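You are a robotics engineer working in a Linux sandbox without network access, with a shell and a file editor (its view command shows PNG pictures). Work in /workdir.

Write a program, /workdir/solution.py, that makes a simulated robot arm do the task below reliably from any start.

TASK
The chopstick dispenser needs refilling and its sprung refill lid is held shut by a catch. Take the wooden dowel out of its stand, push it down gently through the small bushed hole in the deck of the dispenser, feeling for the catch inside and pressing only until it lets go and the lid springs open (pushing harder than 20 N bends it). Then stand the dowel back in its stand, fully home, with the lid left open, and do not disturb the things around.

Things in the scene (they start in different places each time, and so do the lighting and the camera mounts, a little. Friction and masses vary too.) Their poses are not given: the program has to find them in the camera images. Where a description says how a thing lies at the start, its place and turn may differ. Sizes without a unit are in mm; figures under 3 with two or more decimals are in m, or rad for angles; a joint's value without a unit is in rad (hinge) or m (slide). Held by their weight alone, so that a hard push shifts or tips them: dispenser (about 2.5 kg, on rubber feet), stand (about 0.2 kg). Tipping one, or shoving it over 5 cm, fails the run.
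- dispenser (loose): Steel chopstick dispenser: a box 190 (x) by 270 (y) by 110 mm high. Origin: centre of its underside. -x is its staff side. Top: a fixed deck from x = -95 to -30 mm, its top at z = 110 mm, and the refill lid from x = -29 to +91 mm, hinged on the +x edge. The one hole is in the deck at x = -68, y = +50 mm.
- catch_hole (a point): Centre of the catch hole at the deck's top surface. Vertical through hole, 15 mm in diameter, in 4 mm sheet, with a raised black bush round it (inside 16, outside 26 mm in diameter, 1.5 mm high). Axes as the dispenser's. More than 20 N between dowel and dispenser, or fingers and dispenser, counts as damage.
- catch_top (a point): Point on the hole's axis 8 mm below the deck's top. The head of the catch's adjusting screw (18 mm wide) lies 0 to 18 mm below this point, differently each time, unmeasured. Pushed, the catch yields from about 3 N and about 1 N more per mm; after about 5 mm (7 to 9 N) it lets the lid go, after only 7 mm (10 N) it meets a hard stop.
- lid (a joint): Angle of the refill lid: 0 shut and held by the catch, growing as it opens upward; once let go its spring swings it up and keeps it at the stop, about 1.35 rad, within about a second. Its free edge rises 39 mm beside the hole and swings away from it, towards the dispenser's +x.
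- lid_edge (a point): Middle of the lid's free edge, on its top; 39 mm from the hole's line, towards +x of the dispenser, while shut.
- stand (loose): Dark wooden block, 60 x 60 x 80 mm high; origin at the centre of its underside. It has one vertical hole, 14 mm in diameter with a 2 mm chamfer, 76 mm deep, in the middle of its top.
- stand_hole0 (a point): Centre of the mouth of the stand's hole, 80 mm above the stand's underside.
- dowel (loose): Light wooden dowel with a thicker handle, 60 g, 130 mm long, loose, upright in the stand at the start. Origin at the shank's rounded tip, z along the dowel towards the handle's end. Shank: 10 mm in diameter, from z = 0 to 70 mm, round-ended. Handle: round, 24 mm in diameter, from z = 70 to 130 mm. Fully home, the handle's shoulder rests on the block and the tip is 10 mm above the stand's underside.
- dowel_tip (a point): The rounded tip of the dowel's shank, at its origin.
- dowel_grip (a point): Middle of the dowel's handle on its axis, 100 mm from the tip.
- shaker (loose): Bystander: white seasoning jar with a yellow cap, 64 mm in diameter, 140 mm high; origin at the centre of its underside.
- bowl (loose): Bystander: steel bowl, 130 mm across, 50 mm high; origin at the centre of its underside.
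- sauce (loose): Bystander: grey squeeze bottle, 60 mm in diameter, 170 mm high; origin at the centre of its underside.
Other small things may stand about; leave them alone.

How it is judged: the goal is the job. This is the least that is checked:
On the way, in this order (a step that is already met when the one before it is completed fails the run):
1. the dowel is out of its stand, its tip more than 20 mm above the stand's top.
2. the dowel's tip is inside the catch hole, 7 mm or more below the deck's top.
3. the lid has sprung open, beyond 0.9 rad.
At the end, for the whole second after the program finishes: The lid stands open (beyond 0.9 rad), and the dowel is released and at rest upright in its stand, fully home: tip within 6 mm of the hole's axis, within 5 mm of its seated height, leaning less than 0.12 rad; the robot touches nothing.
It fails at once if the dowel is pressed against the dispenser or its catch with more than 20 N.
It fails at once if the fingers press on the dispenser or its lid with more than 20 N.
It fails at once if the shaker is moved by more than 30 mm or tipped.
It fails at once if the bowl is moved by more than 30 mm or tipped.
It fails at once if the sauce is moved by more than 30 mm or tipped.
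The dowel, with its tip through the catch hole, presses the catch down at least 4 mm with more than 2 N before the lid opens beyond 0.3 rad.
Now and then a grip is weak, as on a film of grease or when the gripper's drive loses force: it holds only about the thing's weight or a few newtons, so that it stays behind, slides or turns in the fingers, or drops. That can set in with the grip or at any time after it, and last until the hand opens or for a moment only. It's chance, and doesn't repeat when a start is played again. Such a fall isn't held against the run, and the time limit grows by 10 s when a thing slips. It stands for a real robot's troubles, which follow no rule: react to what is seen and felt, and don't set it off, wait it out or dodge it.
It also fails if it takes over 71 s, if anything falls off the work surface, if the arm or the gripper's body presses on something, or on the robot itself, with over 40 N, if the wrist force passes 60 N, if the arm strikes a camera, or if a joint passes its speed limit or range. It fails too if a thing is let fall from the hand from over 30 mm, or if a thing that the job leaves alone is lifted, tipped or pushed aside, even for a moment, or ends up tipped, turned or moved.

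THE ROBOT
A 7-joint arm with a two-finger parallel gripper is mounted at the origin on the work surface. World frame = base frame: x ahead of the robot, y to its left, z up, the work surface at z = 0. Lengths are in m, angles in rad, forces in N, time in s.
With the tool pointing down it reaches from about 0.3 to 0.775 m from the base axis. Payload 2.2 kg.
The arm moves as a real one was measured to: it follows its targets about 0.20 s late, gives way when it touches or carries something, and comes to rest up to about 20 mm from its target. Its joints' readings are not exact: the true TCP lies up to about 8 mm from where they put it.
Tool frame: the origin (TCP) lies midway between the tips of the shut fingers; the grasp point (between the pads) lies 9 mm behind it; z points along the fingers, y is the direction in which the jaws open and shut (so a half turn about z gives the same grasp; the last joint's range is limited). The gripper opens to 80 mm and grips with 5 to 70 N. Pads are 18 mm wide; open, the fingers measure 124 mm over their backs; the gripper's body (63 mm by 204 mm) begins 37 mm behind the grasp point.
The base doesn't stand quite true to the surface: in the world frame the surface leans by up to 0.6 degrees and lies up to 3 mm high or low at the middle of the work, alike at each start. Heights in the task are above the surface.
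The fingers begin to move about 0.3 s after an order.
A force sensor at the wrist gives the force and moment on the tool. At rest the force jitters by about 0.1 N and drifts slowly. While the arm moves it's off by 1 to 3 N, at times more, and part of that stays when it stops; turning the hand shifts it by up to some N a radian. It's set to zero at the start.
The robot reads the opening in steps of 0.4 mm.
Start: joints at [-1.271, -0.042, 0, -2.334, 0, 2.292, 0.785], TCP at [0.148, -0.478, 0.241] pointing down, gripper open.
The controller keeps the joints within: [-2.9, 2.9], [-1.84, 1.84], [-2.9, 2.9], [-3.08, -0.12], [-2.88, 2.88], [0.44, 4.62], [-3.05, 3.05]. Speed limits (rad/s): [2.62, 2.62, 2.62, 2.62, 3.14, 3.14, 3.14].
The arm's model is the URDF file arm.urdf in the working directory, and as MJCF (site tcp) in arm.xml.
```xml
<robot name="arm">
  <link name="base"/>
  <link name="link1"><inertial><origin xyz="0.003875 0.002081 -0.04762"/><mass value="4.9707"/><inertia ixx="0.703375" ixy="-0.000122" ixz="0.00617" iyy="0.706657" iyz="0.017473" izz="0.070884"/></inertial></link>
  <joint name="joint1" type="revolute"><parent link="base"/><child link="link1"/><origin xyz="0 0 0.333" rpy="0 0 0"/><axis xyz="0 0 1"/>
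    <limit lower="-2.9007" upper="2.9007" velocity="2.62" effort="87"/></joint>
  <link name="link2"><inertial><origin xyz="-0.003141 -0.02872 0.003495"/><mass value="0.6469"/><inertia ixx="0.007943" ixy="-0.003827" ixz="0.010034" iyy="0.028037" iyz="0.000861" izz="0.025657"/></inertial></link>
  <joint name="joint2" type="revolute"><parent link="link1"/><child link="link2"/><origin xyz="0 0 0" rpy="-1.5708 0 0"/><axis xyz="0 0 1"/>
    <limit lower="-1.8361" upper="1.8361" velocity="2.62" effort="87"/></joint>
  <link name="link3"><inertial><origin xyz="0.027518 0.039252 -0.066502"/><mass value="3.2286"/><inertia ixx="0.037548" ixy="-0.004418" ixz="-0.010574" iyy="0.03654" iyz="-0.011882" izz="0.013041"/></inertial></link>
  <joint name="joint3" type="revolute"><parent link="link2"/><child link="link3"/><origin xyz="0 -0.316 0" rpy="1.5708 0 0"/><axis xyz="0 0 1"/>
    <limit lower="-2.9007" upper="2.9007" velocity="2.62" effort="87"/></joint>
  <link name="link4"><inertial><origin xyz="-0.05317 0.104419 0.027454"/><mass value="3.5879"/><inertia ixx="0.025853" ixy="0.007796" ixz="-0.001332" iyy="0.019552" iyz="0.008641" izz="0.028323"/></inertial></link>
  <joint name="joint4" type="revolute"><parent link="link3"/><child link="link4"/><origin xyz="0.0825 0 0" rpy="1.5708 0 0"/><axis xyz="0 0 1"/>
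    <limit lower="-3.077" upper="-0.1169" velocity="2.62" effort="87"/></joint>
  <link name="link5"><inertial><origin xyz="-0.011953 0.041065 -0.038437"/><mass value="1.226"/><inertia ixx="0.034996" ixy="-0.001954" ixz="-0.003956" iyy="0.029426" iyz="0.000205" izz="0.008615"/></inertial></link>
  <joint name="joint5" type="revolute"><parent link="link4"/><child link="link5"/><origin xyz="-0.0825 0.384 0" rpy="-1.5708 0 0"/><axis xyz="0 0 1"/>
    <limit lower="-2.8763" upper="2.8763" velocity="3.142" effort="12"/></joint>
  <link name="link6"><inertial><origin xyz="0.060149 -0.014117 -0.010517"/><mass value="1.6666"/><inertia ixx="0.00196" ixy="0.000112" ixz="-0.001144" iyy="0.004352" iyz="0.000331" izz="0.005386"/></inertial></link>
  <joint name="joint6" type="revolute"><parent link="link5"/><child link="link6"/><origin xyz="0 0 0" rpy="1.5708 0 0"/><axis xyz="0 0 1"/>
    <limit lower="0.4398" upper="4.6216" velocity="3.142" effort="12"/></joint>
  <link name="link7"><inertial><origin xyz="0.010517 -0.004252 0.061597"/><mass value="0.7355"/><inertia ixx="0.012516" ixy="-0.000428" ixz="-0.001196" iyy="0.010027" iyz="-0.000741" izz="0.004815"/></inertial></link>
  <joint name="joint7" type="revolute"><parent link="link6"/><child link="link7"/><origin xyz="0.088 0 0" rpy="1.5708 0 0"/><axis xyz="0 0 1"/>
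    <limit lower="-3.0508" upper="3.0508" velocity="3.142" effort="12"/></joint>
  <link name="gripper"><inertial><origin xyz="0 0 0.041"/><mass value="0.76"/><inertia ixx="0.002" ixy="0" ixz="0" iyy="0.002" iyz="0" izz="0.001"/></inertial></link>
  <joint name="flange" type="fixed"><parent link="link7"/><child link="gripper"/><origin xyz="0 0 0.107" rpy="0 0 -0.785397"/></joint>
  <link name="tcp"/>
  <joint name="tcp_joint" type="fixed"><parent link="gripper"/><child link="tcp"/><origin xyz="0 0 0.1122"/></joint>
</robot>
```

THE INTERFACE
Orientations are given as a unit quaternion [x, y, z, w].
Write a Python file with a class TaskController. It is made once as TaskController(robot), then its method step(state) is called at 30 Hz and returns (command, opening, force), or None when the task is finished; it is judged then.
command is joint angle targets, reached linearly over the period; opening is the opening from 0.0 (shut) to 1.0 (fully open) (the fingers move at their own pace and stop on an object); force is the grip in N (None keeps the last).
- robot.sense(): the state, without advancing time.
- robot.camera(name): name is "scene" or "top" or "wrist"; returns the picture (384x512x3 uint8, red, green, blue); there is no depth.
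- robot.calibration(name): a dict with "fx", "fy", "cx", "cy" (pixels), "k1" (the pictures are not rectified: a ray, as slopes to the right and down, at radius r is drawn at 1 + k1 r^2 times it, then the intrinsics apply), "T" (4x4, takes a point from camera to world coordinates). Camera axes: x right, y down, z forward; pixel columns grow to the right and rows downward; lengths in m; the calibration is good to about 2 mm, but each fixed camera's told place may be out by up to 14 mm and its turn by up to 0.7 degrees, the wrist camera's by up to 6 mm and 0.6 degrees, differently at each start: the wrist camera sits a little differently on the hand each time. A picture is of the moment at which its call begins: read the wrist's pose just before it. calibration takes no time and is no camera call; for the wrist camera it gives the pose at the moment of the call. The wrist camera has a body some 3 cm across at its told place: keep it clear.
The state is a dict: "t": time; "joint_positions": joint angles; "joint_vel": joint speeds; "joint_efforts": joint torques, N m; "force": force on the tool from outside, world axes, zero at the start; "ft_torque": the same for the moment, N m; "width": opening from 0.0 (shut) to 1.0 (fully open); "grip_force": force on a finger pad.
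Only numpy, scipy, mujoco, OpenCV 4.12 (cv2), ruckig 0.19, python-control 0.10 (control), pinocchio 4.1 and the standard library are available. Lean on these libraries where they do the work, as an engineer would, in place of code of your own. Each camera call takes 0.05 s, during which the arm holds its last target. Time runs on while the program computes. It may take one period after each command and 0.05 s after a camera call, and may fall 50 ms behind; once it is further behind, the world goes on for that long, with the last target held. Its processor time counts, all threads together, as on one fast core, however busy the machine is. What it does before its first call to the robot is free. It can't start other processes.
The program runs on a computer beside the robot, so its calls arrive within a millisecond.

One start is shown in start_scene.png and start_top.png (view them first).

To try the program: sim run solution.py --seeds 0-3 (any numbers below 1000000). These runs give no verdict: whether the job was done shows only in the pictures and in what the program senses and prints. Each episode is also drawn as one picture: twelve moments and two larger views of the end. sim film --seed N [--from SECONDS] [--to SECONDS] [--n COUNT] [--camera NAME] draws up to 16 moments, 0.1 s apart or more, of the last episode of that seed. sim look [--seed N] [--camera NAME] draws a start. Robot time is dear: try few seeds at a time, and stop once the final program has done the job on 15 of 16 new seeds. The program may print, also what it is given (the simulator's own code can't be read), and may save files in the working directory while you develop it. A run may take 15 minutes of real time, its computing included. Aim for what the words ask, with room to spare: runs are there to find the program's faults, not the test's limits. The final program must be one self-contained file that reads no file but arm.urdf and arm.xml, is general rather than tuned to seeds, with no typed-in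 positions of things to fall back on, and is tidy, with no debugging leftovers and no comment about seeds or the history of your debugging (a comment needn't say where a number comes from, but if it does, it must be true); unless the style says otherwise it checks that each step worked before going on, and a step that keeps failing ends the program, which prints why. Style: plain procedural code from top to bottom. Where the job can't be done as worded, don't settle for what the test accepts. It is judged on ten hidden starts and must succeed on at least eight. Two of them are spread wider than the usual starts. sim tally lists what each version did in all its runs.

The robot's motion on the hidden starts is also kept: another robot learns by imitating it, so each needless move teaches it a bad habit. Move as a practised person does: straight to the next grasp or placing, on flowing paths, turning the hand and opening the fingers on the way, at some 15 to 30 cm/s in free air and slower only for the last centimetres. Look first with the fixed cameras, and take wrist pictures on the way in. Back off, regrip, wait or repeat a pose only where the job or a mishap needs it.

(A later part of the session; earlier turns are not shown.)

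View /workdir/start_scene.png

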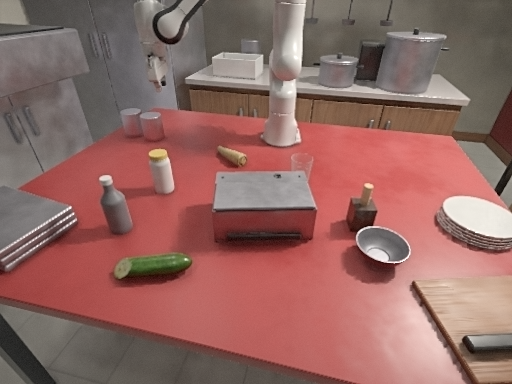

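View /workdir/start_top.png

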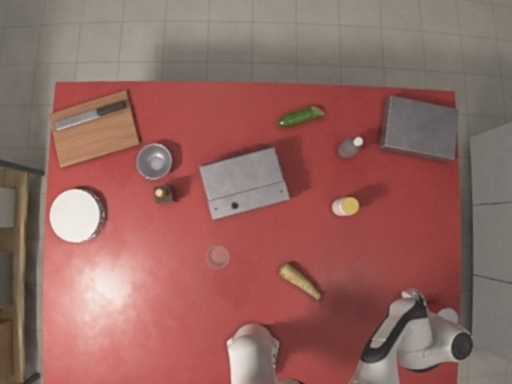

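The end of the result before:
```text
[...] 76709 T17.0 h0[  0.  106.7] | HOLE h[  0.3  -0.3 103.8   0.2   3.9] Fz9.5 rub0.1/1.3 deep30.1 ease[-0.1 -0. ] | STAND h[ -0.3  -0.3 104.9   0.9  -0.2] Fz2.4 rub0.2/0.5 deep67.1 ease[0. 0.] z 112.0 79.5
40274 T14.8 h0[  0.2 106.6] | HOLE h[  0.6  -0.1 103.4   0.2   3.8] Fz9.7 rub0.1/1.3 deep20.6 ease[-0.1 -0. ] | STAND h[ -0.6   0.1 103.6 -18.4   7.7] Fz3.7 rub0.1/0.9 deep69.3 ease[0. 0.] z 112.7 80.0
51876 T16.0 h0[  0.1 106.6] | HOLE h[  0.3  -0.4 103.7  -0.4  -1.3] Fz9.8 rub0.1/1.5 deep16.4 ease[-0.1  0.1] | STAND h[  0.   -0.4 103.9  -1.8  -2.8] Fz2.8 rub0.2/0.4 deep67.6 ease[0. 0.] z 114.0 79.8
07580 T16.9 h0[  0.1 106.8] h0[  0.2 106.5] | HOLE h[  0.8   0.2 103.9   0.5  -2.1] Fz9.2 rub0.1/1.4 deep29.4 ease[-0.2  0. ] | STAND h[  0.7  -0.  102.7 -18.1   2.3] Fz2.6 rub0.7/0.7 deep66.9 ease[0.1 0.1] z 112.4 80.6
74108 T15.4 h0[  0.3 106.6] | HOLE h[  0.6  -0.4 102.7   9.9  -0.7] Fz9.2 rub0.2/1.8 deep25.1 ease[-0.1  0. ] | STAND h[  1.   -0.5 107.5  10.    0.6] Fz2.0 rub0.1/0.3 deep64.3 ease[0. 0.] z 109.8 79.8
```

```bash
cd /workdir; python3 dev/show.py 74108; python3 dev/show.py 74108 6 14.5; ls -t pics | grep film | head -8
```

View /workdir/pics/m0.png

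View /workdir/pics/m1.png

```text
film_74_113.png
film_74_112.png
film_74_111.png
film_74_110.png
film_74_109.png
film_74_108.png
film_74_107.png
film_74_106.png
```

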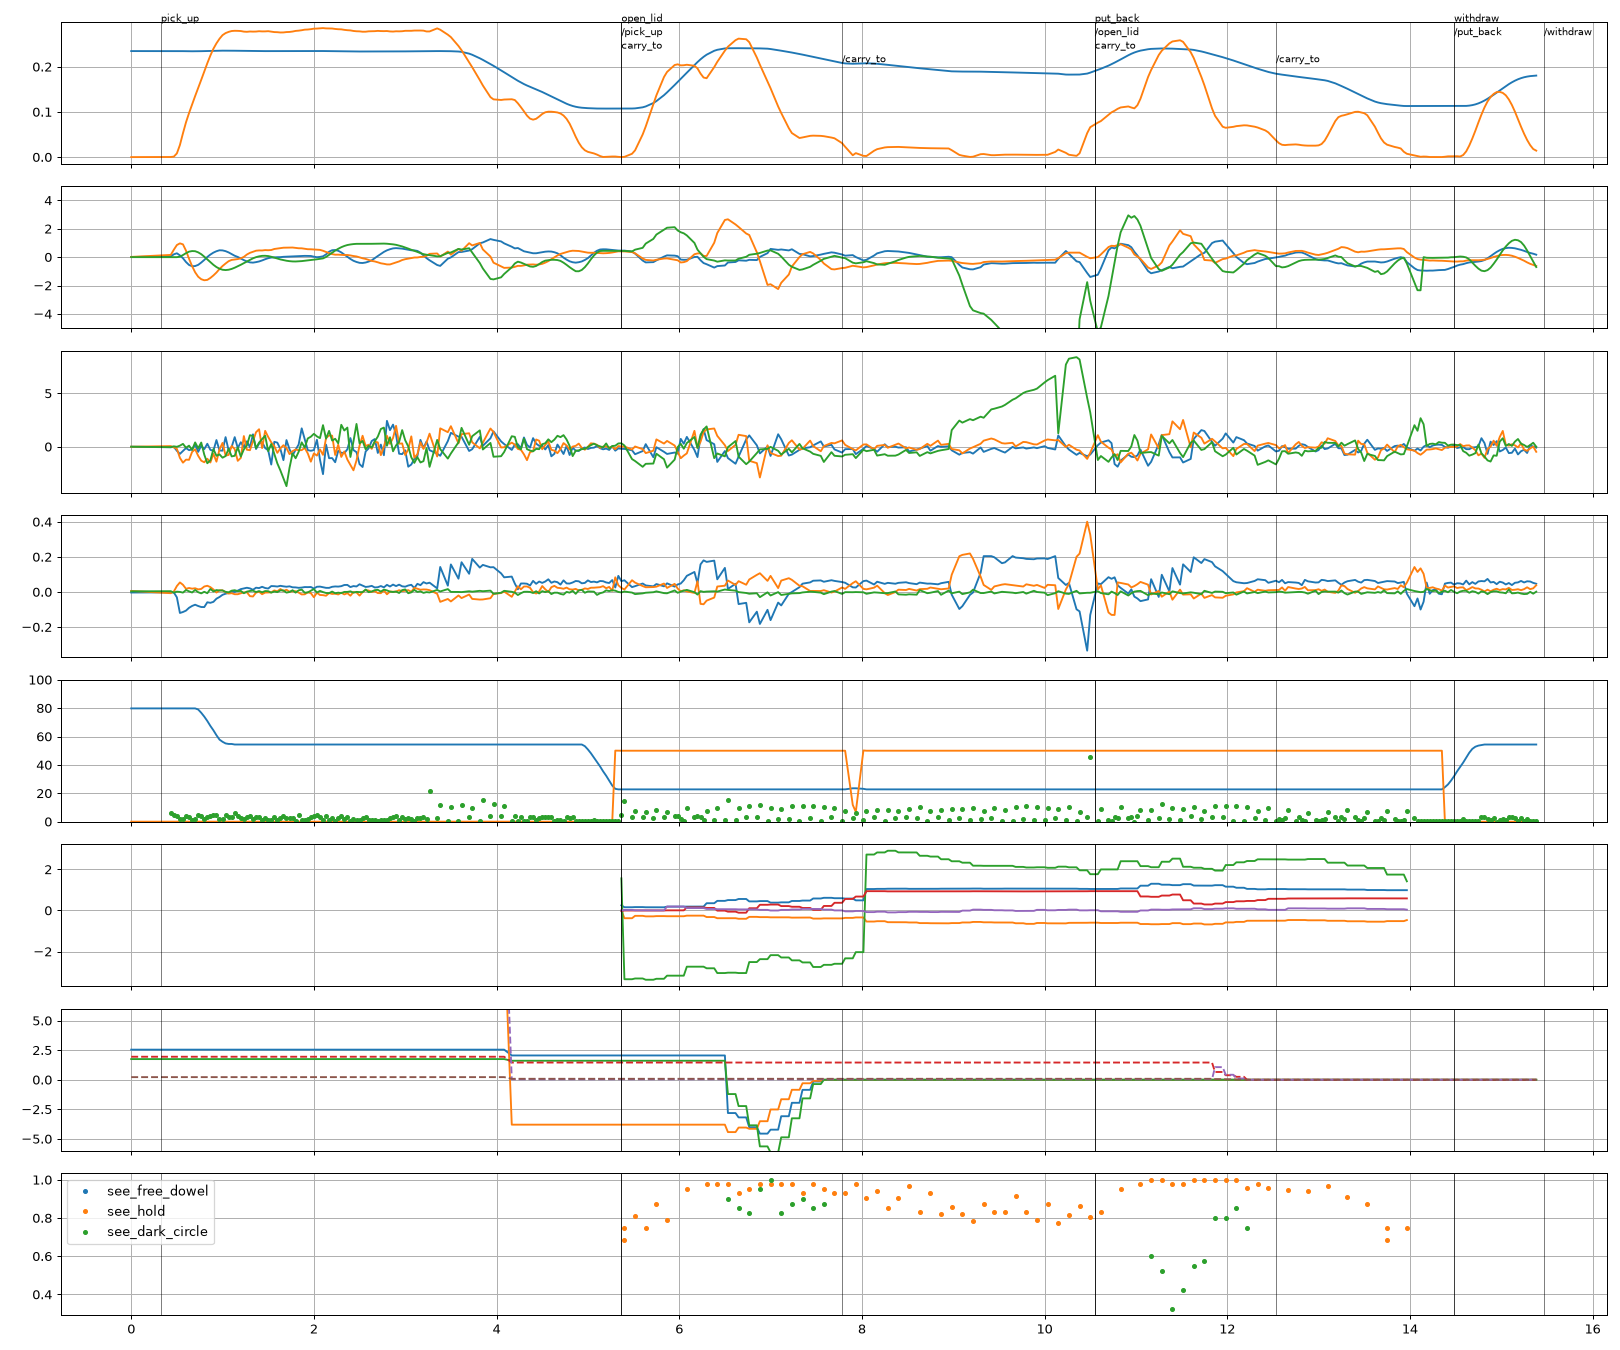

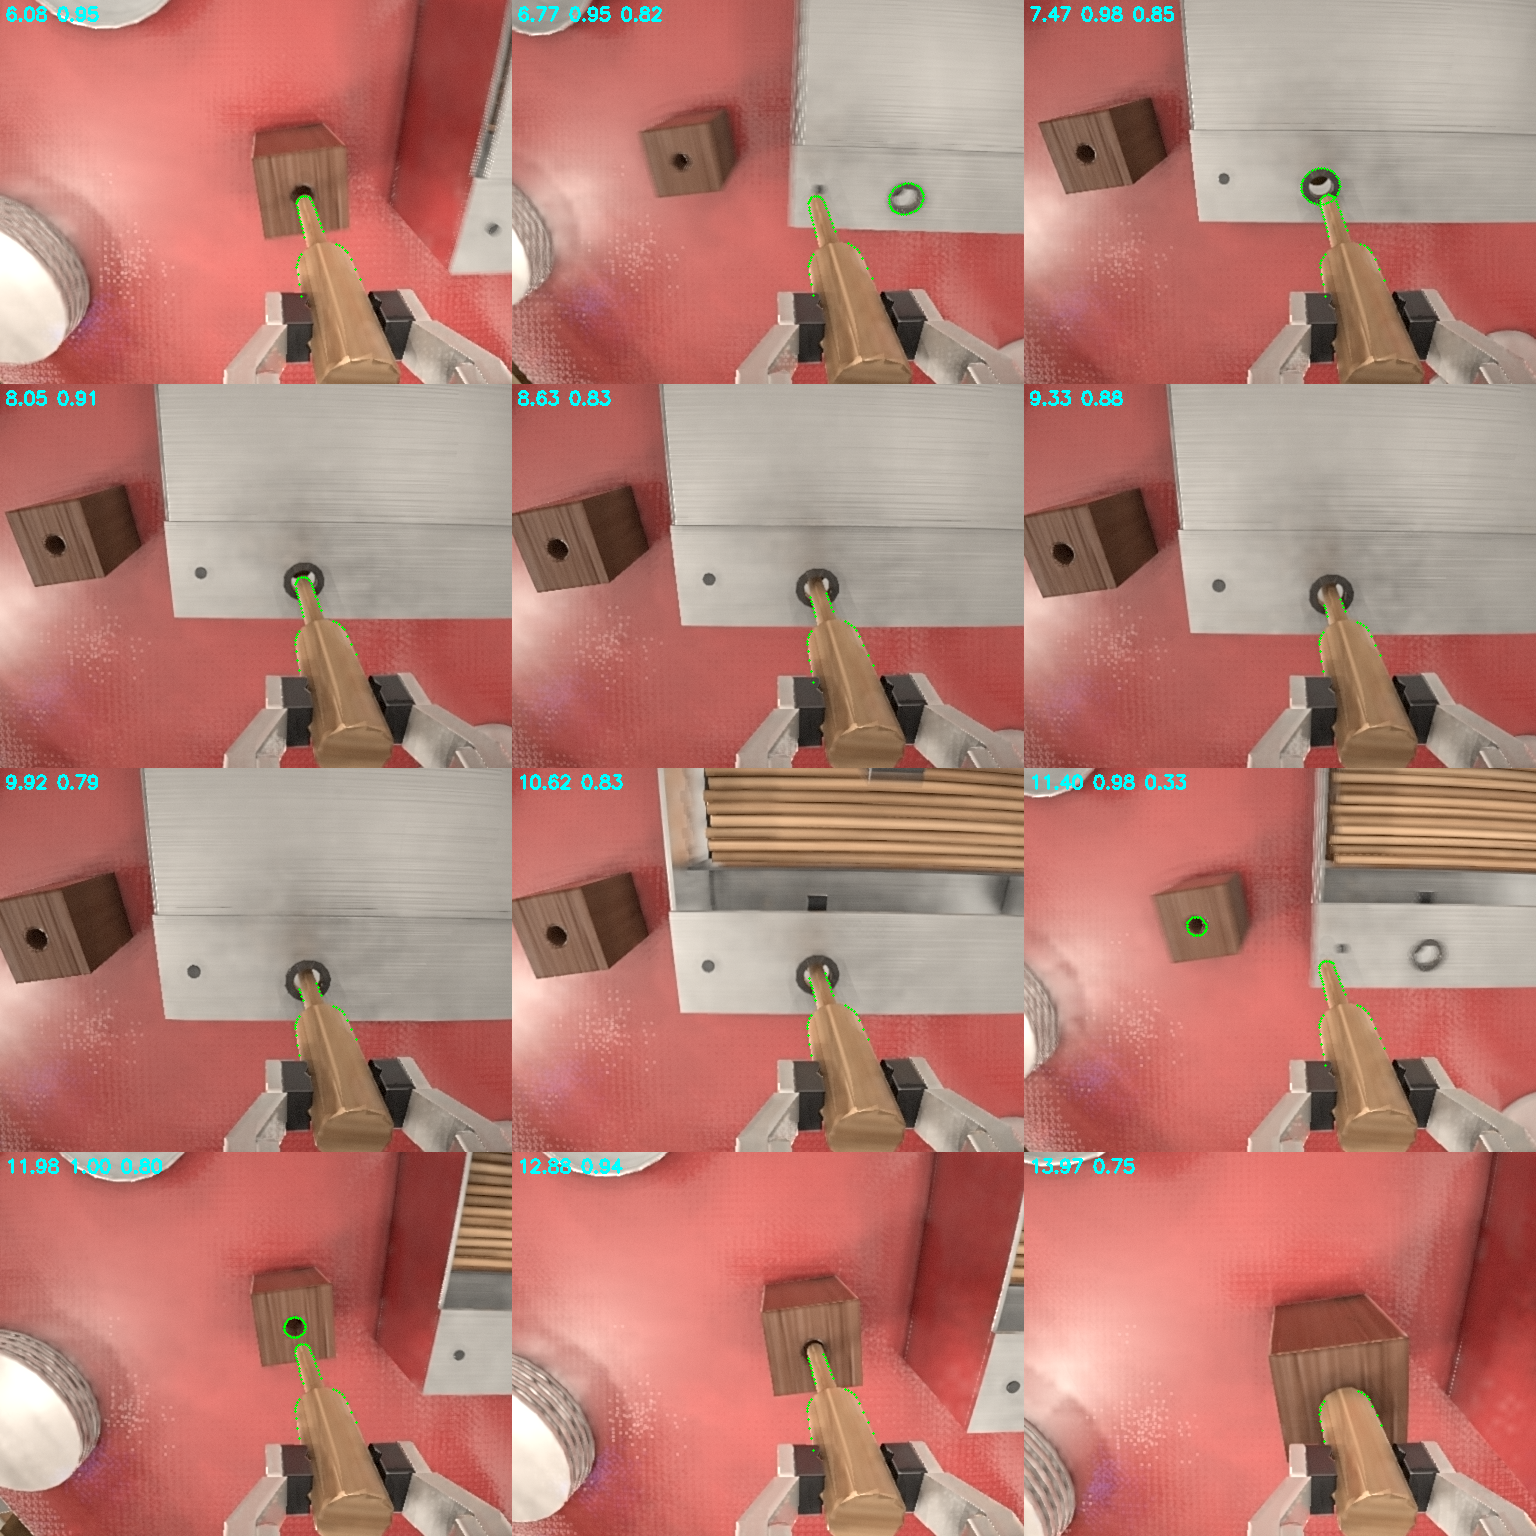

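```bash
cd /workdir; python3 - <<'E'
import sys;sys.path.insert(0,'dev');from ed import *
rep('''        return see_dark_circle(view, world.hole, BUSH_RADIUS, 0.006 if sightings else 0.026, 0.003)
''','''        blurred = np.linalg.norm(along(arm.across, arm.state["t"])[1, :2]) > 0.08
        return see_dark_circle(view, world.hole, BUSH_RADIUS, 0.006 if sightings else 0.026,
                               0.0003 if blurred else 0.003)
''')
rep("planned_height(arm) < touch_height + 0.016","planned_height(arm) < touch_height + 0.011")
rep("go_height(arm, touch_height + 0.003, 0.1, end_speed=-speed)","go_height(arm, touch_height - 0.09, speed)")
rep("go_height(arm, planned_height(arm) - 0.001, 0.02, end_speed=-0.016)","go_height(arm, planned_height(arm) - 0.09, 0.016)")
rep("force[2] > 5 and depth < 0.003","force[2] > 5 and depth < 0.001")
rep("to_go + 0.007, 0.1","to_go + 0.008, 0.1")
rep("if to_go < 0.009 and","if to_go < 0.012 and")
rep('''    arm.last_firm = arm.state["t"]


def open_f''','''    arm.firm_grip, arm.last_firm = GRIP_FORCE / 2, arm.state["t"]


def open_f''')
rep('arm.state["grip_force"] > GRIP_FORCE / 2','arm.state["grip_force"] >= arm.firm_grip')
rep("    while arm.blocked < 0.004:\n","    while FEEL_STIFFNESS * arm.blocked < (3 if against_palm(arm) else 5.5):\n")
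rep('''        arm.likely_hold = arm.clear_hold = arm.held
    stop_feeling(arm)
''','''        arm.likely_hold = arm.clear_hold = arm.held
    else:  # the fingers bear that push, so they will bear the dowel's weight
        arm.firm_grip, arm.last_firm = arm.state["grip_force"] / 2, arm.state["t"]
    stop_feeling(arm)
''')
rep('''                        * ring_mean(brown, 0.016, 0.029) * ring_mean(table, 0.05, 0.075))''','''                        * ring_mean(brown, 0.016, 0.029) * ring_mean(table, 0.05, 0.075)
                        * (np.linalg.norm(PLAN, axis=-1) < OUTER_REACH))''')
rep("INNER_REACH = 0.35\n","INNER_REACH, OUTER_REACH = 0.35, 0.82\n")
rep("CATCH_NEAREST, CATCH_DEEPEST = 0.008, 0.033","CATCH_DEEPEST = 0.033")
rep("    yaw = world.box_yaw + np.clip(","    arm.pace = 1.0\n    yaw = world.box_yaw + np.clip(")
save()
E
awk 'length>120{print FILENAME":"FNR}' solution.py; python3 -m pyflakes solution.py; sed -n '/^# -* close looks/,$p' solution.py
```

```text
solution.py:215
solution.py:225
# ---------------------------------------------------------------- close looks, from the wrist

def find_mount(arm):
    """The wrist camera's true pose on the hand, from where it sees the open finger pads."""
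    told_pose = kinematics(arm.state["joint_positions"] - JOINT_OFFSET)[0]
    view = take_view(arm, "wrist")
    mount = view.cal["T"] = np.linalg.inv(told_pose) @ view.cal["T"]
    edge = np.linspace(PAD_EDGES[:, 0], PAD_EDGES[:, 1], 6)
    pads = [np.vstack([points.reshape(-1, 3) * [1, side, 1] for side in (-1, 1)])
            for points in (edge, edge + PAD_EDGES[:, 2])]

    def outline(x):
        return [points - x[:, None, :3] - np.cross(x[:, None, 3:], points - mount[:3, 3]) for points in pads]

    shifts = span(0.007, 0.001)
    start = search_outline(view, -view.light, outline, grid(shifts, shifts, shifts, [0], [0], [0]))
    x, quality = fit_outline(view, -view.light, outline, start, np.zeros(6), [0.003] * 3 + [0.004] * 3)
    if quality > 0.5:
        mount[:3, 3] += x[:3]
        mount[:3, :3] = Rotation.from_rotvec(x[3:]).as_matrix() @ mount[:3, :3]
    return mount


def see_dark_circle(view, centre, radius, reach, height_spread):
    """Centre of a level dark circle within reach of where it is expected, or None."""
    if not in_picture(view, project(view.cal, centre), 30):
        return None
    angle = np.linspace(0, 2 * np.pi, 40, endpoint=False)
    circle = np.c_[np.cos(angle), np.sin(angle), 0 * angle]

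    def outline(x):
        return x[:, None] + radius * circle, x[:, None] + (radius + 0.001) * circle

    shifts = span(reach, 0.002)
    start = search_outline(view, -view.light, outline, centre + grid(shifts, shifts, [0]))
    x, quality = fit_outline(view, -view.light, outline, start, centre, [0.03, 0.03, height_spread])
    return x if quality > 0.65 else None


def see_free_dowel(view, dowel):
    """The dowel, when out of the hand, if it is within its doubt of where it is expected; else None."""
    if not in_picture(view, project(view.cal, dowel.tip + 0.09 * dowel.axis), 30):
        return None
    side = unit(np.cross(dowel.axis, UP if dowel.place == "lying" else [1, 0, 0]))
    tilts = np.array([side, np.cross(side, dowel.axis)])
    shifts = span(dowel.doubt, 0.0035 if dowel.doubt > 0.02 else 0.002)
    layers = [view.wood_by_hue]
    if dowel.place == "stand":
        pivot, low, spread = GRIP_HEIGHT, SHANK_LENGTH, [0.03, 0.03, 0.0015, 0.02, 0.02]
        candidates = grid(shifts, shifts, [0], [0], [0])
        layers.insert(0, view.wood_by_light)
    elif dowel.place == "hole":
        pivot = (DECK_HEIGHT - dowel.tip[2]) / dowel.axis[2]
        low, spread = pivot + 0.008, [0.001, 0.001, 0.01, 0.2, 0.2]
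        leans = span(22 * dowel.doubt, 0.04)
        candidates = grid([0], [0], span(dowel.doubt / 2, 0.005), leans, leans)
    else:
        pivot, low, spread = SHANK_LENGTH, 0.0, [0.03, 0.03, 0.0015, 0.2, 0.02]
        candidates = grid(shifts, shifts, [0], span(8 * dowel.doubt, 0.08), [0])

    def placed(x):
        axis = unit(dowel.axis + x[:, 3:] @ tilts)
        shift = x[:, :3] * [1, 1, 0] + x[:, 2:3] * (UP if dowel.place == "lying" else axis)
        return dowel.tip + pivot * (dowel.axis - axis) + shift, axis

    def outline(x):
        return dowel_outline(*placed(x), view.cal["T"][:3, 3], low, DOWEL_LENGTH)

    start = search_outline(view, layers[0], outline, candidates)
    x, quality = max((fit_outline(view, layer, outline, start, np.zeros(5), spread) for layer in layers),
                     key=lambda fit: fit[1])
    if dowel.place == "stand":
        x[3:] = 0
    tip, axis = placed(x[None])
    return dowel_at(tip[0], axis[0], dowel.place) if quality > 0.55 else None


def held_dowel(held):
    """Tip and axis in the tool frame for a hold: offset x and y, grip height, pitch, roll."""
    x, y, grip_height, pitch, roll = np.moveaxis(held, -1, 0)
    axis = unit(np.stack([np.sin(pitch), roll, -np.cos(pitch)], -1))
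    return GRASP_POINT + np.stack([x, y, 0 * x], -1) - grip_height[..., None] * axis, axis


def hold_of(pose, dowel):
    """The hold that the fingers take on a dowel by closing with the tool at this pose."""
    axis = dowel.axis @ pose[:3, :3]
    tip = (dowel.tip - pose[:3, 3]) @ pose[:3, :3] - GRASP_POINT
    grip_height = -tip[2] / axis[2]
    return np.array([tip[0] + grip_height * axis[0], 0.0, grip_height, np.arctan2(axis[0], -axis[2]), 0.0])


def tip_of(arm):
    return moved(arm.pose, held_dowel(arm.held)[0])


def see_hold(arm, view, buried):
    """The hold as the picture shows it, or None; `buried` is how much of the shank is hidden."""
    low = buried + 0.006 if buried >= -0.002 else 0.0
    high = arm.held[2] - 0.014

    def outline(x):
        tip, axis = held_dowel(x)
        return dowel_outline(moved(view.pose, tip), axis @ view.pose[:3, :3].T, view.cal["T"][:3, 3],
                             min(low, SHANK_LENGTH), max(high, 0.082))

    prior = (arm.clear_hold if low else arm.likely_hold) * [1, 0, 1, 1, 0]
    spread = [0.0003, 0.001, 0.005, 0.004, 0.008] if low else [0.0015, 0.001, 0.005, 0.015, 0.008]
    held, quality = fit_outline(view, view.wood_by_hue, outline, arm.held, prior, spread)
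    if quality < (0.7 if low else 0.9):
        slips = grid([0], [0], span(0.036, 0.002), span(0.06 if low else 0.6, 0.03), [0])
        start = search_outline(view, view.wood_by_hue, outline, arm.held + slips)
        loose = spread if low else [0.004, 0.001, 0.01, 0.1, 0.015]
        other, other_quality = fit_outline(view, view.wood_by_hue, outline, start, start * [1, 0, 1, 1, 0], loose, 12)
        if other_quality > quality + (0.15 if low else 0.1):
            held, quality = other, other_quality
    return held if quality > 0.5 else None


def lid_patch(world, view, layer, x_from, x_to):
    """A layer's values over a strip of the dispenser's top, beside the hole."""
    xy = on_box(world, grid(np.linspace(x_from, x_to, 10), HOLE_ON_BOX[1] + span(0.045, 0.009)))
    return sample(cv2.blur(layer, (5, 5)), project(view.cal, at_height(xy, world.hole[2])))


def lid_shading(world, view):
    """The lid's brightness against the deck's; it changes as soon as the lid moves."""
    deck = np.median(lid_patch(world, view, view.light, -0.050, -0.036))
    return np.log(lid_patch(world, view, view.light, -0.023, 0.025) / deck)


def lid_is_open(world, view):
    """Whether chopsticks show where a lid that is less than well open would hide them."""
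    return np.mean(lid_patch(world, view, view.yellow, 0.012, 0.035) > 0.05) > 0.6


# ---------------------------------------------------------------- keeping clear

def obstacles(world, with_lid):
    """Upright columns (x, y, radius, height) for all that stands about, and for the opened lid if asked."""
    box = on_box(world, grid(np.linspace(-0.085, 0.085, 8), np.linspace(-0.125, 0.125, 11)))
    edge_x, edge_z = HINGE_X - LID_LENGTH * np.cos(LID_STOP), DECK_HEIGHT + LID_LENGTH * np.sin(LID_STOP)
    hook = [edge_x - 0.018, HOLE_ON_BOX[1]]
    lid = on_box(world, np.vstack([grid([edge_x + 0.005, HINGE_X - 0.007], span(0.126, 0.014)), hook]))
    return np.vstack([world.bystanders, [*world.mouth[:2], 0.04, STAND_HEIGHT - 0.01]]
                     + [[*xy, 0.014, DECK_HEIGHT] for xy in box] + [[*xy, 0.009, edge_z] for xy in lid if with_lid])


def hand_balls(arm):
    """Balls (x, y, z, radius in the tool frame) round the fingers, body, wrist and camera."""
    half = APPROACH_OPENING * FULL_WIDTH / 2
    fingers = [[0, side * (half + y), z, radius] for side in (-1, 1)
               for y, z, radius in ((0.007, -0.009, 0.011), (0.012, -0.032, 0.013))]
    body = [[x, y, z, 0.014] for x, y, z in grid([-0.018, 0.018], span(0.09, 0.03), [-0.059, -0.095])]
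    lens = arm.mount[:3, 3]
    rest = [[*lens, 0.026], [*(lens * [0.55, 0.55, 1]), 0.02], [0, 0, -0.14, 0.05], [0, 0, -0.24, 0.09]]
    return np.array(fingers + body + rest)


def clearance(columns, balls, position, angles):
    centres = position + balls[:, :3] @ hand_axes(angles).T
    beside = np.linalg.norm(centres[:, None, :2] - columns[:, :2], axis=-1) - columns[:, 2]
    above = centres[:, None, 2] - columns[:, 3]
    return (np.hypot(np.maximum(beside, 0), np.maximum(above, 0)) - balls[:, 3:]).min()


def choose_pose(arm, world, point, offset, options, preferred_yaw, with_lid):
    """Of the optional hand angles that put a tool-frame offset on a point: room first, then least turning.

    Also sets the pace for the way there.
    """
    columns, balls = obstacles(world, with_lid), hand_balls(arm)
    bearing = np.arctan2(point[1], point[0])
    ranked = []
    for option in options:
        position = point - hand_axes(option) @ offset
        room = clearance(columns, balls, position, option)
        for yaw in option[0] + 2 * np.pi * np.arange(-1, 2):
            if room > 0 and -2.8 < yaw - bearing < 4.2:
                ranked.append((100 * max(ROOM - room, 0) + abs(yaw - preferred_yaw), position, np.r_[yaw, option[1:]]))
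    for _, position, angles in sorted(ranked, key=lambda entry: entry[0]):
        arm.pace = pace_to(arm, position, angles)
        if arm.pace > 0.35:
            return angles
    arm.pace = 1.0
    raise Failure("the hand has no room at %s" % np.round(point, 3))


def pace_to(arm, position, angles):
    """The share of the usual speed at which the joints can go to a pose; 0 if they cannot get there."""
    q, across = arm.q, along(arm.across, arm.clock)[0]
    start, goal = np.r_[across[:2], planned_height(arm), across[2:]], np.r_[position, angles]
    duration = max(np.linalg.norm(goal[:3] - start[:3]) / TRAVEL_SPEED, *np.abs(goal - start)[3:] / TURN_SPEED, 0.5)
    fastest = 0.0
    for way in np.linspace(start, goal, 21)[1:]:
        place = np.r_[round_the_base(way[:2]), way[2]]
        before, q = q, solve_joints(place, way[3:], q)
        fastest = max(fastest, np.abs(q - before).max() * 20 / duration)
    pose = kinematics(q)[0]
    if np.linalg.norm(pose[:3, 3] - place) > 0.002 or np.abs(pose[:3, :3] - hand_axes(angles)).max() > 0.01:
        return 0.0
    return EASY_JOINT_SPEED / max(fastest, EASY_JOINT_SPEED)


def travel_height(arm, world, xy, angles, lowest):
    """The lowest tool height from `lowest` up at which the way across is free."""
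    columns, balls = obstacles(world, world.lid_open), hand_balls(arm)
    if arm.held is not None:
        tip, axis = held_dowel(arm.held)
        balls = np.vstack([balls, [[*(tip + height * axis), 0.008] for height in np.arange(0.008, 0.1, 0.02)]])
    ways = np.linspace(along(arm.across, arm.clock)[0], np.r_[xy, angles], 16)
    z = lowest
    for way in ways:
        while z < 0.36 and clearance(columns, balls, np.r_[round_the_base(way[:2]), z], way[2:]) < 0.018:
            z += 0.01
    return z


# ---------------------------------------------------------------- taking the dowel

def grasp_angles(arm, world, dowel):
    grip = dowel.tip + GRIP_HEIGHT * dowel.axis
    if dowel.place == "lying":
        yaw = np.arctan2(-dowel.axis[1], -dowel.axis[0])
        options = [(yaw, pitch, 0.0) for pitch in (-0.78, -0.65, -0.52, -0.4)]
        return choose_pose(arm, world, grip + 0.004 * UP, GRASP_POINT, options, yaw, world.lid_open)
    lean = Rotation.align_vectors([dowel.axis], [UP])[0].as_matrix() if dowel.place == "hole" else np.eye(3)
    options = [hand_angles(lean @ hand_axes([world.box_yaw + turn, 0, 0])) for turn in span(3.1, 0.1)]
    return choose_pose(arm, world, grip, GRASP_POINT, options, world.box_yaw, True)


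def grasp_position(dowel, angles):
    grip = dowel.tip + GRIP_HEIGHT * dowel.axis + (0.004 * UP if dowel.place == "lying" else 0)
    return grip - hand_axes(angles) @ GRASP_POINT


def approach(arm, world):
    """Fly to just above the dowel's handle, homing in with the wrist camera."""
    dowel = world.dowel
    angles = grasp_angles(arm, world, dowel)
    goal = grasp_position(dowel, angles)
    arm.opening = APPROACH_OPENING
    lead_in = 0.050
    cruise = travel_height(arm, world, goal[:2], angles, goal[2] + lead_in)
    go_height(arm, max(cruise, planned_height(arm)))
    while planned_height(arm) < cruise - 0.01:
        yield from advance(arm)
    go_across(arm, goal[:2], angles)
    while arm.across.end - arm.clock > 0.9:
        yield from advance(arm)

    sightings, sinking = 0, False
    deadline = arm.across.end + 2.0
    while True:
        view = yield from advance(arm, 0.11)
        guess = dowel_at(np.r_[dowel.tip[:2], world.dowel.tip[2]], dowel.axis, dowel.place, dowel.doubt)
        seen = view and see_free_dowel(view, world.dowel if dowel.place == "hole" else guess)
        if seen:
            if dowel.place == "lying":
                turn = np.arctan2(-seen.axis[1], -seen.axis[0]) - angles[0]
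                angles[0] += (turn + np.pi) % (2 * np.pi) - np.pi
            dowel, sightings = seen, sightings + 1
            goal = grasp_position(dowel, angles)
            go_across(arm, goal[:2], angles)
        elif view and sightings == 1:
            dowel, sightings = world.dowel, 0
        if sightings and not sinking and arm.across.end - arm.clock < 0.7:
            go_height(arm, goal[2] + lead_in - 0.008, duration=max(arm.across.end - arm.clock, 0) + 0.45)
            sinking, deadline = True, arm.height.end + 2.0
        if (sightings >= 3 and planned_height(arm) < goal[2] + lead_in + 0.015
                and level_distance(goal, arm.pose[:3, 3]) < 0.004):
            break
        if arm.state["t"] > deadline:
            raise Mishap("the wrist camera does not find the dowel")

    if dowel.place == "stand":
        mouth = dowel.tip + SHANK_LENGTH * dowel.axis
        if world.top_shift is None:
            correct_layout(world, mouth - world.mouth)
        world.mouth = mouth
    world.dowel = dowel


def pick_up(arm, world):
    """Close on the dowel's handle; if the open fingers are still round it, no approach is needed."""
    angles = arm.across.goal[2:]
    goal = grasp_position(world.dowel, angles)
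    if (world.dowel.place == "stand" and np.abs(angles[1:]).max() < 0.05
            and level_distance(goal, arm.pose[:3, 3]) < 0.008 and arm.pose[2, 3] < goal[2] + 0.035):
        go_across(arm, goal[:2], angles)
    else:
        yield from approach(arm, world)
    dowel = world.dowel
    goal = grasp_position(dowel, arm.across.goal[2:])
    go_height(arm, goal[2], 0.05 if dowel.place == "lying" else 0.1)
    zero = np.mean(arm.wrenches, axis=0)
    while arm.height.end - arm.clock > 0.35:
        yield from advance(arm)
        if arm.state["force"][2] - zero[2] > 7:
            stop_feeling(arm)
            if arm.pose[2, 3] > goal[2] + 0.008:
                raise Mishap("the fingers came down on something")
    yield from close_fingers(arm)
    arm.held = arm.likely_hold = arm.clear_hold = hold_of(arm.pose, dowel)
    world.wants_regrip = dowel.place == "lying"
    if dowel.place == "hole":
        drawn_out = goal + 0.035 * dowel.axis
        go_across(arm, drawn_out[:2], arm.across.goal[2:], duration=1.0)
< truncated lines 311-389 >
...@ held_dowel(arm.held)[0]


def aim_tip(arm, tip, yaw):
    """Steer the upright dowel over a point; returns the tool height that puts the tip on it."""
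    angles = upright_angles(arm, yaw)
    position = position_for(arm, tip, angles)
    if level_distance(position, arm.across.goal) > 0.0002 or np.abs(angles - arm.across.goal[2:]).max() > 0.01:
        go_across(arm, position[:2], angles)
    return position[2]


def lift_clear(arm, world, rim, yaw):
    """Draw the dowel up until it may start for the rim; returns whether the way leads over something."""
    angles = upright_angles(arm, yaw)
    goal = position_for(arm, rim, angles)
    usual = goal[2] - rim[2] + world.hole[2] + 0.032
    cruise = travel_height(arm, world, goal[:2], angles, usual)
    go_height(arm, cruise)
    start, grip_height = rim_round(world, tip_of(arm)), arm.held[2]
    over_something = cruise > usual
    while planned_height(arm) < cruise - 0.02:
        yield from carry_step(arm, world, 0.11)
        tip_height = planned_height(arm) - arm.pose[2, 3] + tip_of(arm)[2]
        slid = arm.held[2] - grip_height > 0.005
        if sunk_in(arm, world) is not None and (slid or weak_for(arm) > 0 and tip_height < start[2] - 0.01):
            world.wants_regrip = True
            raise Mishap("the grip is too weak to lift the dowel")
        if start is not None and not over_something and tip_height > start[2] - 0.004:
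            break
    return over_something


def carry_to(arm, world, rim, yaw, look, speed):
    """Carry the dowel to a hole until it sinks at `speed`, in line, a little above the rim.

    `rim` is updated in place by what look(view, sightings) sees of it.
    """
    over_something = yield from lift_clear(arm, world, rim, yaw)
    aim_tip(arm, rim, yaw)
    sightings, sinking = 0, False
    deadline = arm.across.end + 3.0
    while True:
        near = arm.across.end - arm.clock < 0.9 or sinking
        view = yield from carry_step(arm, world, 0.11 if near else 0.2)
        if rim is world.hole and (arm.held[2] > 0.124 or abs(arm.held[3]) > 0.25 or weak_for(arm) > 0.5):
            world.wants_regrip = True
            raise Mishap("the dowel is held too poorly to press with")
        if view:
            seen = look(view, sightings) if near else None
            if seen is not None:
                rim += (seen - rim) * (0.6 if sightings else 1.0)
                sightings += 1
        touch_height = aim_tip(arm, rim, yaw)
        left = arm.across.end - arm.clock
        if not sinking and left < (0.3 if over_something else 0.6):
            go_height(arm, touch_height + 0.006, duration=max(left, 0) + 0.55)
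            sinking = True
        enough = sightings >= 2 or (rim is world.mouth and left < -0.2)
        if (sinking and enough and planned_height(arm) < touch_height + 0.011
                and level_distance(tip_of(arm), rim) < 0.0012):
            go_height(arm, touch_height - 0.09, speed)
            break
        if arm.state["t"] > deadline:
            raise Mishap("the dowel could not be lined up with the hole")
    while planned_height(arm) > touch_height + 0.004:
        yield from carry_step(arm, world, 0.11)


def tip_force(arm, zero):
    """Force on the dowel; its level part comes from the moment, which is far less noisy."""
    wrench = np.mean(list(arm.wrenches)[-2:], axis=0) - zero
    lever = tip_of(arm) - moved(arm.pose, MOMENT_CENTRE)
    return np.array([(wrench[4] + lever[0] * wrench[2]) / lever[2],
                     (lever[1] * wrench[2] - wrench[3]) / lever[2], wrench[2]])


def ease_sideways(arm, line, force):
    """Let the hand drift off a wall that the shank rubs on, a few mm at most from `line`."""
    rub = np.linalg.norm(force[:2]) - 0.3
    if rub > 0:
        xy = arm.across.goal[:2] + 0.0025 * PERIOD * min(rub, 3.0) * unit(force[:2])
        go_across(arm, np.clip(xy, line - 0.005, line + 0.005), arm.across.goal[2:])


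# ---------------------------------------------------------------- the job

def open_lid(arm, world):
    """Feel for the catch through the hole and press until the lid moves."""
    def look(view, sightings):
        blurred = np.linalg.norm(along(arm.across, arm.state["t"])[1, :2]) > 0.08
        return see_dark_circle(view, world.hole, BUSH_RADIUS, 0.006 if sightings else 0.026,
                               0.0003 if blurred else 0.003)

    arm.pace = 1.0
    yaw = world.box_yaw + np.clip(arm.across.goal[2] - world.box_yaw, -0.25, 0.25)
    yield from carry_to(arm, world, world.hole, yaw, look, 0.02)
    zero, line = np.mean(list(arm.wrenches)[-4:], axis=0), arm.across.goal[:2]
    deadline = arm.state["t"] + 9.0
    arm.feeling = True
    touched, shading, at_limit = False, None, None
    while True:
        view = yield from carry_step(arm, world, 0.11)
        force = tip_force(arm, zero)
        depth = world.hole[2] - BUSH_HEIGHT - tip_of(arm)[2]
        ease_sideways(arm, line, force)
        if view:
            before, shading = shading, lid_shading(world, view)
            if lid_is_open(world, view) or (force[2] > 4 and before is not None
                                            and np.abs(shading - before).mean() > 0.03):
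                break
        if force[2] > 5 and depth < 0.001:
            raise Mishap("the tip came down beside the hole")
        if force[2] > 2.5 and not touched:
            go_height(arm, planned_height(arm) - 0.06, 0.011)
            touched = True
        if np.linalg.norm(force) > PRESS_LIMIT - 1.5 and at_limit is None:
            go_height(arm, planned_height(arm))
            at_limit = arm.state["t"]
        if np.linalg.norm(force) > PRESS_LIMIT + 2 or (at_limit and arm.state["t"] > at_limit + 0.6):
            raise Mishap("the catch does not let go")
        if depth > CATCH_DEEPEST + 0.010 or arm.pose[2, 3] < world.hole[2] + 0.03 or arm.state["t"] > deadline:
            raise Mishap("no catch is to be felt in the hole")
    stop_feeling(arm)
    world.wants_regrip = against_palm(arm)
    if not world.wants_regrip:
        go_height(arm, planned_height(arm) + depth + 0.03)
    deadline = arm.state["t"] + 1.5
    while not (view and lid_is_open(world, view)):
        view = yield from carry_step(arm, world, 0.11)
        if arm.state["t"] > deadline:
            raise Mishap("the lid has not sprung open")
    world.lid_open = True


def regrip_in_hole(arm, world):
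    """Pin a sliding dowel between the catch and the palm, so that it stays upright, and grip it anew."""
    world.wants_regrip = False
    arm.feeling = True
    go_height(arm, planned_height(arm) - 0.06, 0.02)
    while FEEL_STIFFNESS * arm.blocked < (3 if against_palm(arm) else 5.5):
        yield from carry_step(arm, world, 0.11)
        if arm.clock > arm.height.end or arm.pose[2, 3] < world.hole[2] + 0.03:
            raise Mishap("no catch is to be felt in the hole")
    brake(arm)
    if against_palm(arm):
        yield from open_fingers(arm)
        yield from close_fingers(arm)
        arm.likely_hold = arm.clear_hold = arm.held
    else:  # the fingers bear that push, so they will bear the dowel's weight
        arm.firm_grip, arm.last_firm = arm.state["grip_force"] / 2, arm.state["t"]
    stop_feeling(arm)


def height_off_seat(arm, world):
    return tip_of(arm)[2] + SHANK_LENGTH - world.mouth[2]


def sink_home(arm, world):
    """Lower the dowel, already over or in the stand's hole, until its shoulder is felt to land."""
    zero, line = np.mean(list(arm.wrenches)[-4:], axis=0), arm.across.goal[:2]
    deadline = arm.state["t"] + 6.0
    arm.feeling = True
    hurried = False
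    while True:
        yield from carry_step(arm, world, 0.2)
        force, to_go = tip_force(arm, zero), height_off_seat(arm, world)
        if not hurried:
            ease_sideways(arm, line, force)
        if not hurried and 0.02 < to_go < SHANK_LENGTH - 0.003 and force[2] < 1.5:
            go_height(arm, arm.pose[2, 3] - to_go + 0.008, 0.1, end_speed=-0.016)
            hurried = True
        if to_go < 0.012 and (force[2] > SEAT_FORCE or to_go < -0.005 or against_palm(arm)):
            break
        if (force[2] > 5 and arm.blocked > 0.004) or arm.state["t"] > deadline:
            raise Mishap("the dowel does not go into the stand")
    stop_feeling(arm)


def put_back(arm, world):
    """Stand the dowel fully home and let go of it."""
    def look(view, sightings):
        return see_dark_circle(view, world.mouth, 0.008, 0.006, 0.0003)

    if world.wants_regrip and sunk_in(arm, world) is world.mouth:
        while height_off_seat(arm, world) > 0.004 and arm.state["t"] < arm.height.end + 0.1:
            yield from carry_step(arm, world, 0.11)
        if height_off_seat(arm, world) > 0.004:
            go_height(arm, planned_height(arm) - 0.09, 0.016)
            yield from sink_home(arm, world)
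    else:
        options = [upright_angles(arm, world.box_yaw + turn) for turn in span(3.1, 0.1)]
        preferred = world.box_yaw if abs(arm.held[3]) < 0.25 else arm.across.goal[2]
        yaw = choose_pose(arm, world, world.mouth - SHANK_LENGTH * UP, held_dowel(arm.held)[0], options, preferred,
                          world.lid_open)[0]
        yield from carry_to(arm, world, world.mouth, yaw, look, 0.025)
        yield from sink_home(arm, world)
    world.dowel, arm.held = dowel_at_home(world.mouth), None
    world.wants_regrip = False
    yield from open_fingers(arm)


def withdraw(arm, world):
    """Rise clear of the handle and check from there that the dowel stands home."""
    go_height(arm, world.mouth[2] + 0.100)
    yield from finish_move(arm)
    for _ in range(3):
        seen = see_free_dowel(take_view(arm, "wrist"), world.dowel)
        if seen and np.linalg.norm(seen.tip - world.dowel.tip) < 0.005:
            return
        yield from advance(arm)
    raise Mishap("the dowel does not stand home")


# ---------------------------------------------------------------- after a mishap

def find_lying(world, view, shift):
    """Score and rough pose of a dowel on the table or the dispenser, where no wood was at first."""
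    on_top = np.all(np.abs(in_box_frame(world, PLAN)) < BOX_HALF, axis=-1)
    points = at_height(PLAN, HANDLE_RADIUS + world.mouth[2] - STAND_HEIGHT + DECK_HEIGHT * on_top)
    pixels = project(view.cal, points - shift)
    earlier = sample(light_wood(world.first_view), project(world.first_view.cal, points - world.top_shift))
    earlier[np.linalg.norm(PLAN - world.mouth[:2], axis=-1) < 0.06] = 0
    wood = sample(light_wood(view), pixels) * in_picture(view, pixels, 1) * (1 - cv2.dilate(earlier, np.ones((7, 7))))
    if world.lid_open:
        lens = view.cal["T"][:3, 3] + shift
        crossing = lens + (points - lens) * (lens[2] - DECK_HEIGHT) / (lens[2] - points[..., 2:])
        x, y = np.moveaxis(in_box_frame(world, crossing[..., :2]), -1, 0)
        wood[(x > -0.03) & (x < BOX_HALF[0] + 0.03) & (np.abs(y) < BOX_HALF[1])] = 0
    cells = np.stack(np.meshgrid(span(0.08, CELL), span(0.08, CELL), indexing="ij"), -1)
    best = (0.0, None)
    for heading in np.radians(np.arange(0, 360, 10)):
        height, beside = np.moveaxis(turned(cells, -heading) + [SHANK_LENGTH, 0], -1, 0)
        radius = np.where(height > SHANK_LENGTH, HANDLE_RADIUS, SHANK_RADIUS)
        outside = np.maximum(np.abs(beside) - radius, np.abs(height - DOWEL_LENGTH / 2) - DOWEL_LENGTH / 2)
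        parts = ((outside < 0) & (height > SHANK_LENGTH), (outside < 0) & (height < SHANK_LENGTH),
                 (outside > 0.003) & (outside < 0.012))
        kernel = sum(weight * part / part.sum() for weight, part in zip((0.6, 0.4, -1.0), parts))
        score = cv2.filter2D(wood.astype(np.float32), -1, kernel)
        if score.max() > best[0]:
            axis = np.array([np.cos(heading), np.sin(heading), 0.0])
            shoulder = points[np.unravel_index(score.argmax(), score.shape)]
            best = (score.max(), dowel_at(shoulder - SHANK_LENGTH * axis, axis, "lying", 0.021))
    return best


def find_dowel(arm, world):
    """Find the dowel again: in the stand, left in the catch hole, or lying where it fell."""
    last = world.dowel.tip
    yield from open_fingers(arm)
    if planned_height(arm) < last[2] + 0.15:
        go_height(arm, last[2] + 0.15)
    yield from finish_move(arm)
    view = take_view(arm, "wrist")
    for guess in (dowel_at_home(world.mouth, 0.021), dowel_at(world.hole - 0.018 * UP, UP, "hole", 0.03)):
        seen = see_free_dowel(view, guess)
        if seen:
            return seen
    for stand_back in (False, True):
        if stand_back:
            go_height(arm, 0.34)
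            yield from wait(arm, 0.4)
            go_across(arm, turned(np.array([0.4, 0.0]), -np.sign(last[1]) * 0.7), [0.0, 0.0, 0.0])
            yield from finish_move(arm)
        before = None
        for _ in range(5):
            score, dowel = max(find_lying(world, take_view(arm, "wrist"), np.zeros(3)),
                               find_lying(world, take_view(arm, "top"), world.top_shift), key=lambda found: found[0])
            yield from wait(arm, 0.2)
            if score > 0.5 and before and np.linalg.norm(dowel.tip - before.tip) < 0.012:
                return dowel
            if score <= 0.5 and before is False:
                break
            before = score > 0.5 and dowel
    raise Failure("the dowel is lost from sight")


def do_job(arm):
    world = survey(arm)
    arm.mount = find_mount(arm)
    for _ in range(MAX_MISHAPS):
        try:
            if world.dowel.place == "lost" and arm.held is None:
                world.dowel = yield from find_dowel(arm, world)
            while arm.held is not None or not (world.lid_open and world.dowel.place == "stand"):
                if arm.held is None:
                    yield from pick_up(arm, world)
                elif world.wants_regrip and sunk_in(arm, world) is world.hole:
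                    yield from regrip_in_hole(arm, world)
                elif world.lid_open or world.wants_regrip:
                    yield from put_back(arm, world)
                else:
                    yield from open_lid(arm, world)
            yield from withdraw(arm, world)
            return
        except Mishap as mishap:
            print("%.1f s: %s" % (arm.state["t"], mishap))
            if arm.feeling:
                stop_feeling(arm)
            brake(arm)
            if arm.held is None and world.top_shift is not None:
                world.dowel.place = "lost"
    raise Failure("too many mishaps")


def script(robot):
    arm = make_arm(robot)
    try:
        yield from do_job(arm)
        print("Done: the lid is open and the dowel stands home.")
    except Failure as failure:
        print("Stopped: %s." % failure)
        brake(arm)
        yield from finish_move(arm)


class TaskController:
    def __init__(self, robot):
        self.commands = script(robot)

    def step(self, state):
        return next(self.commands, None)
```

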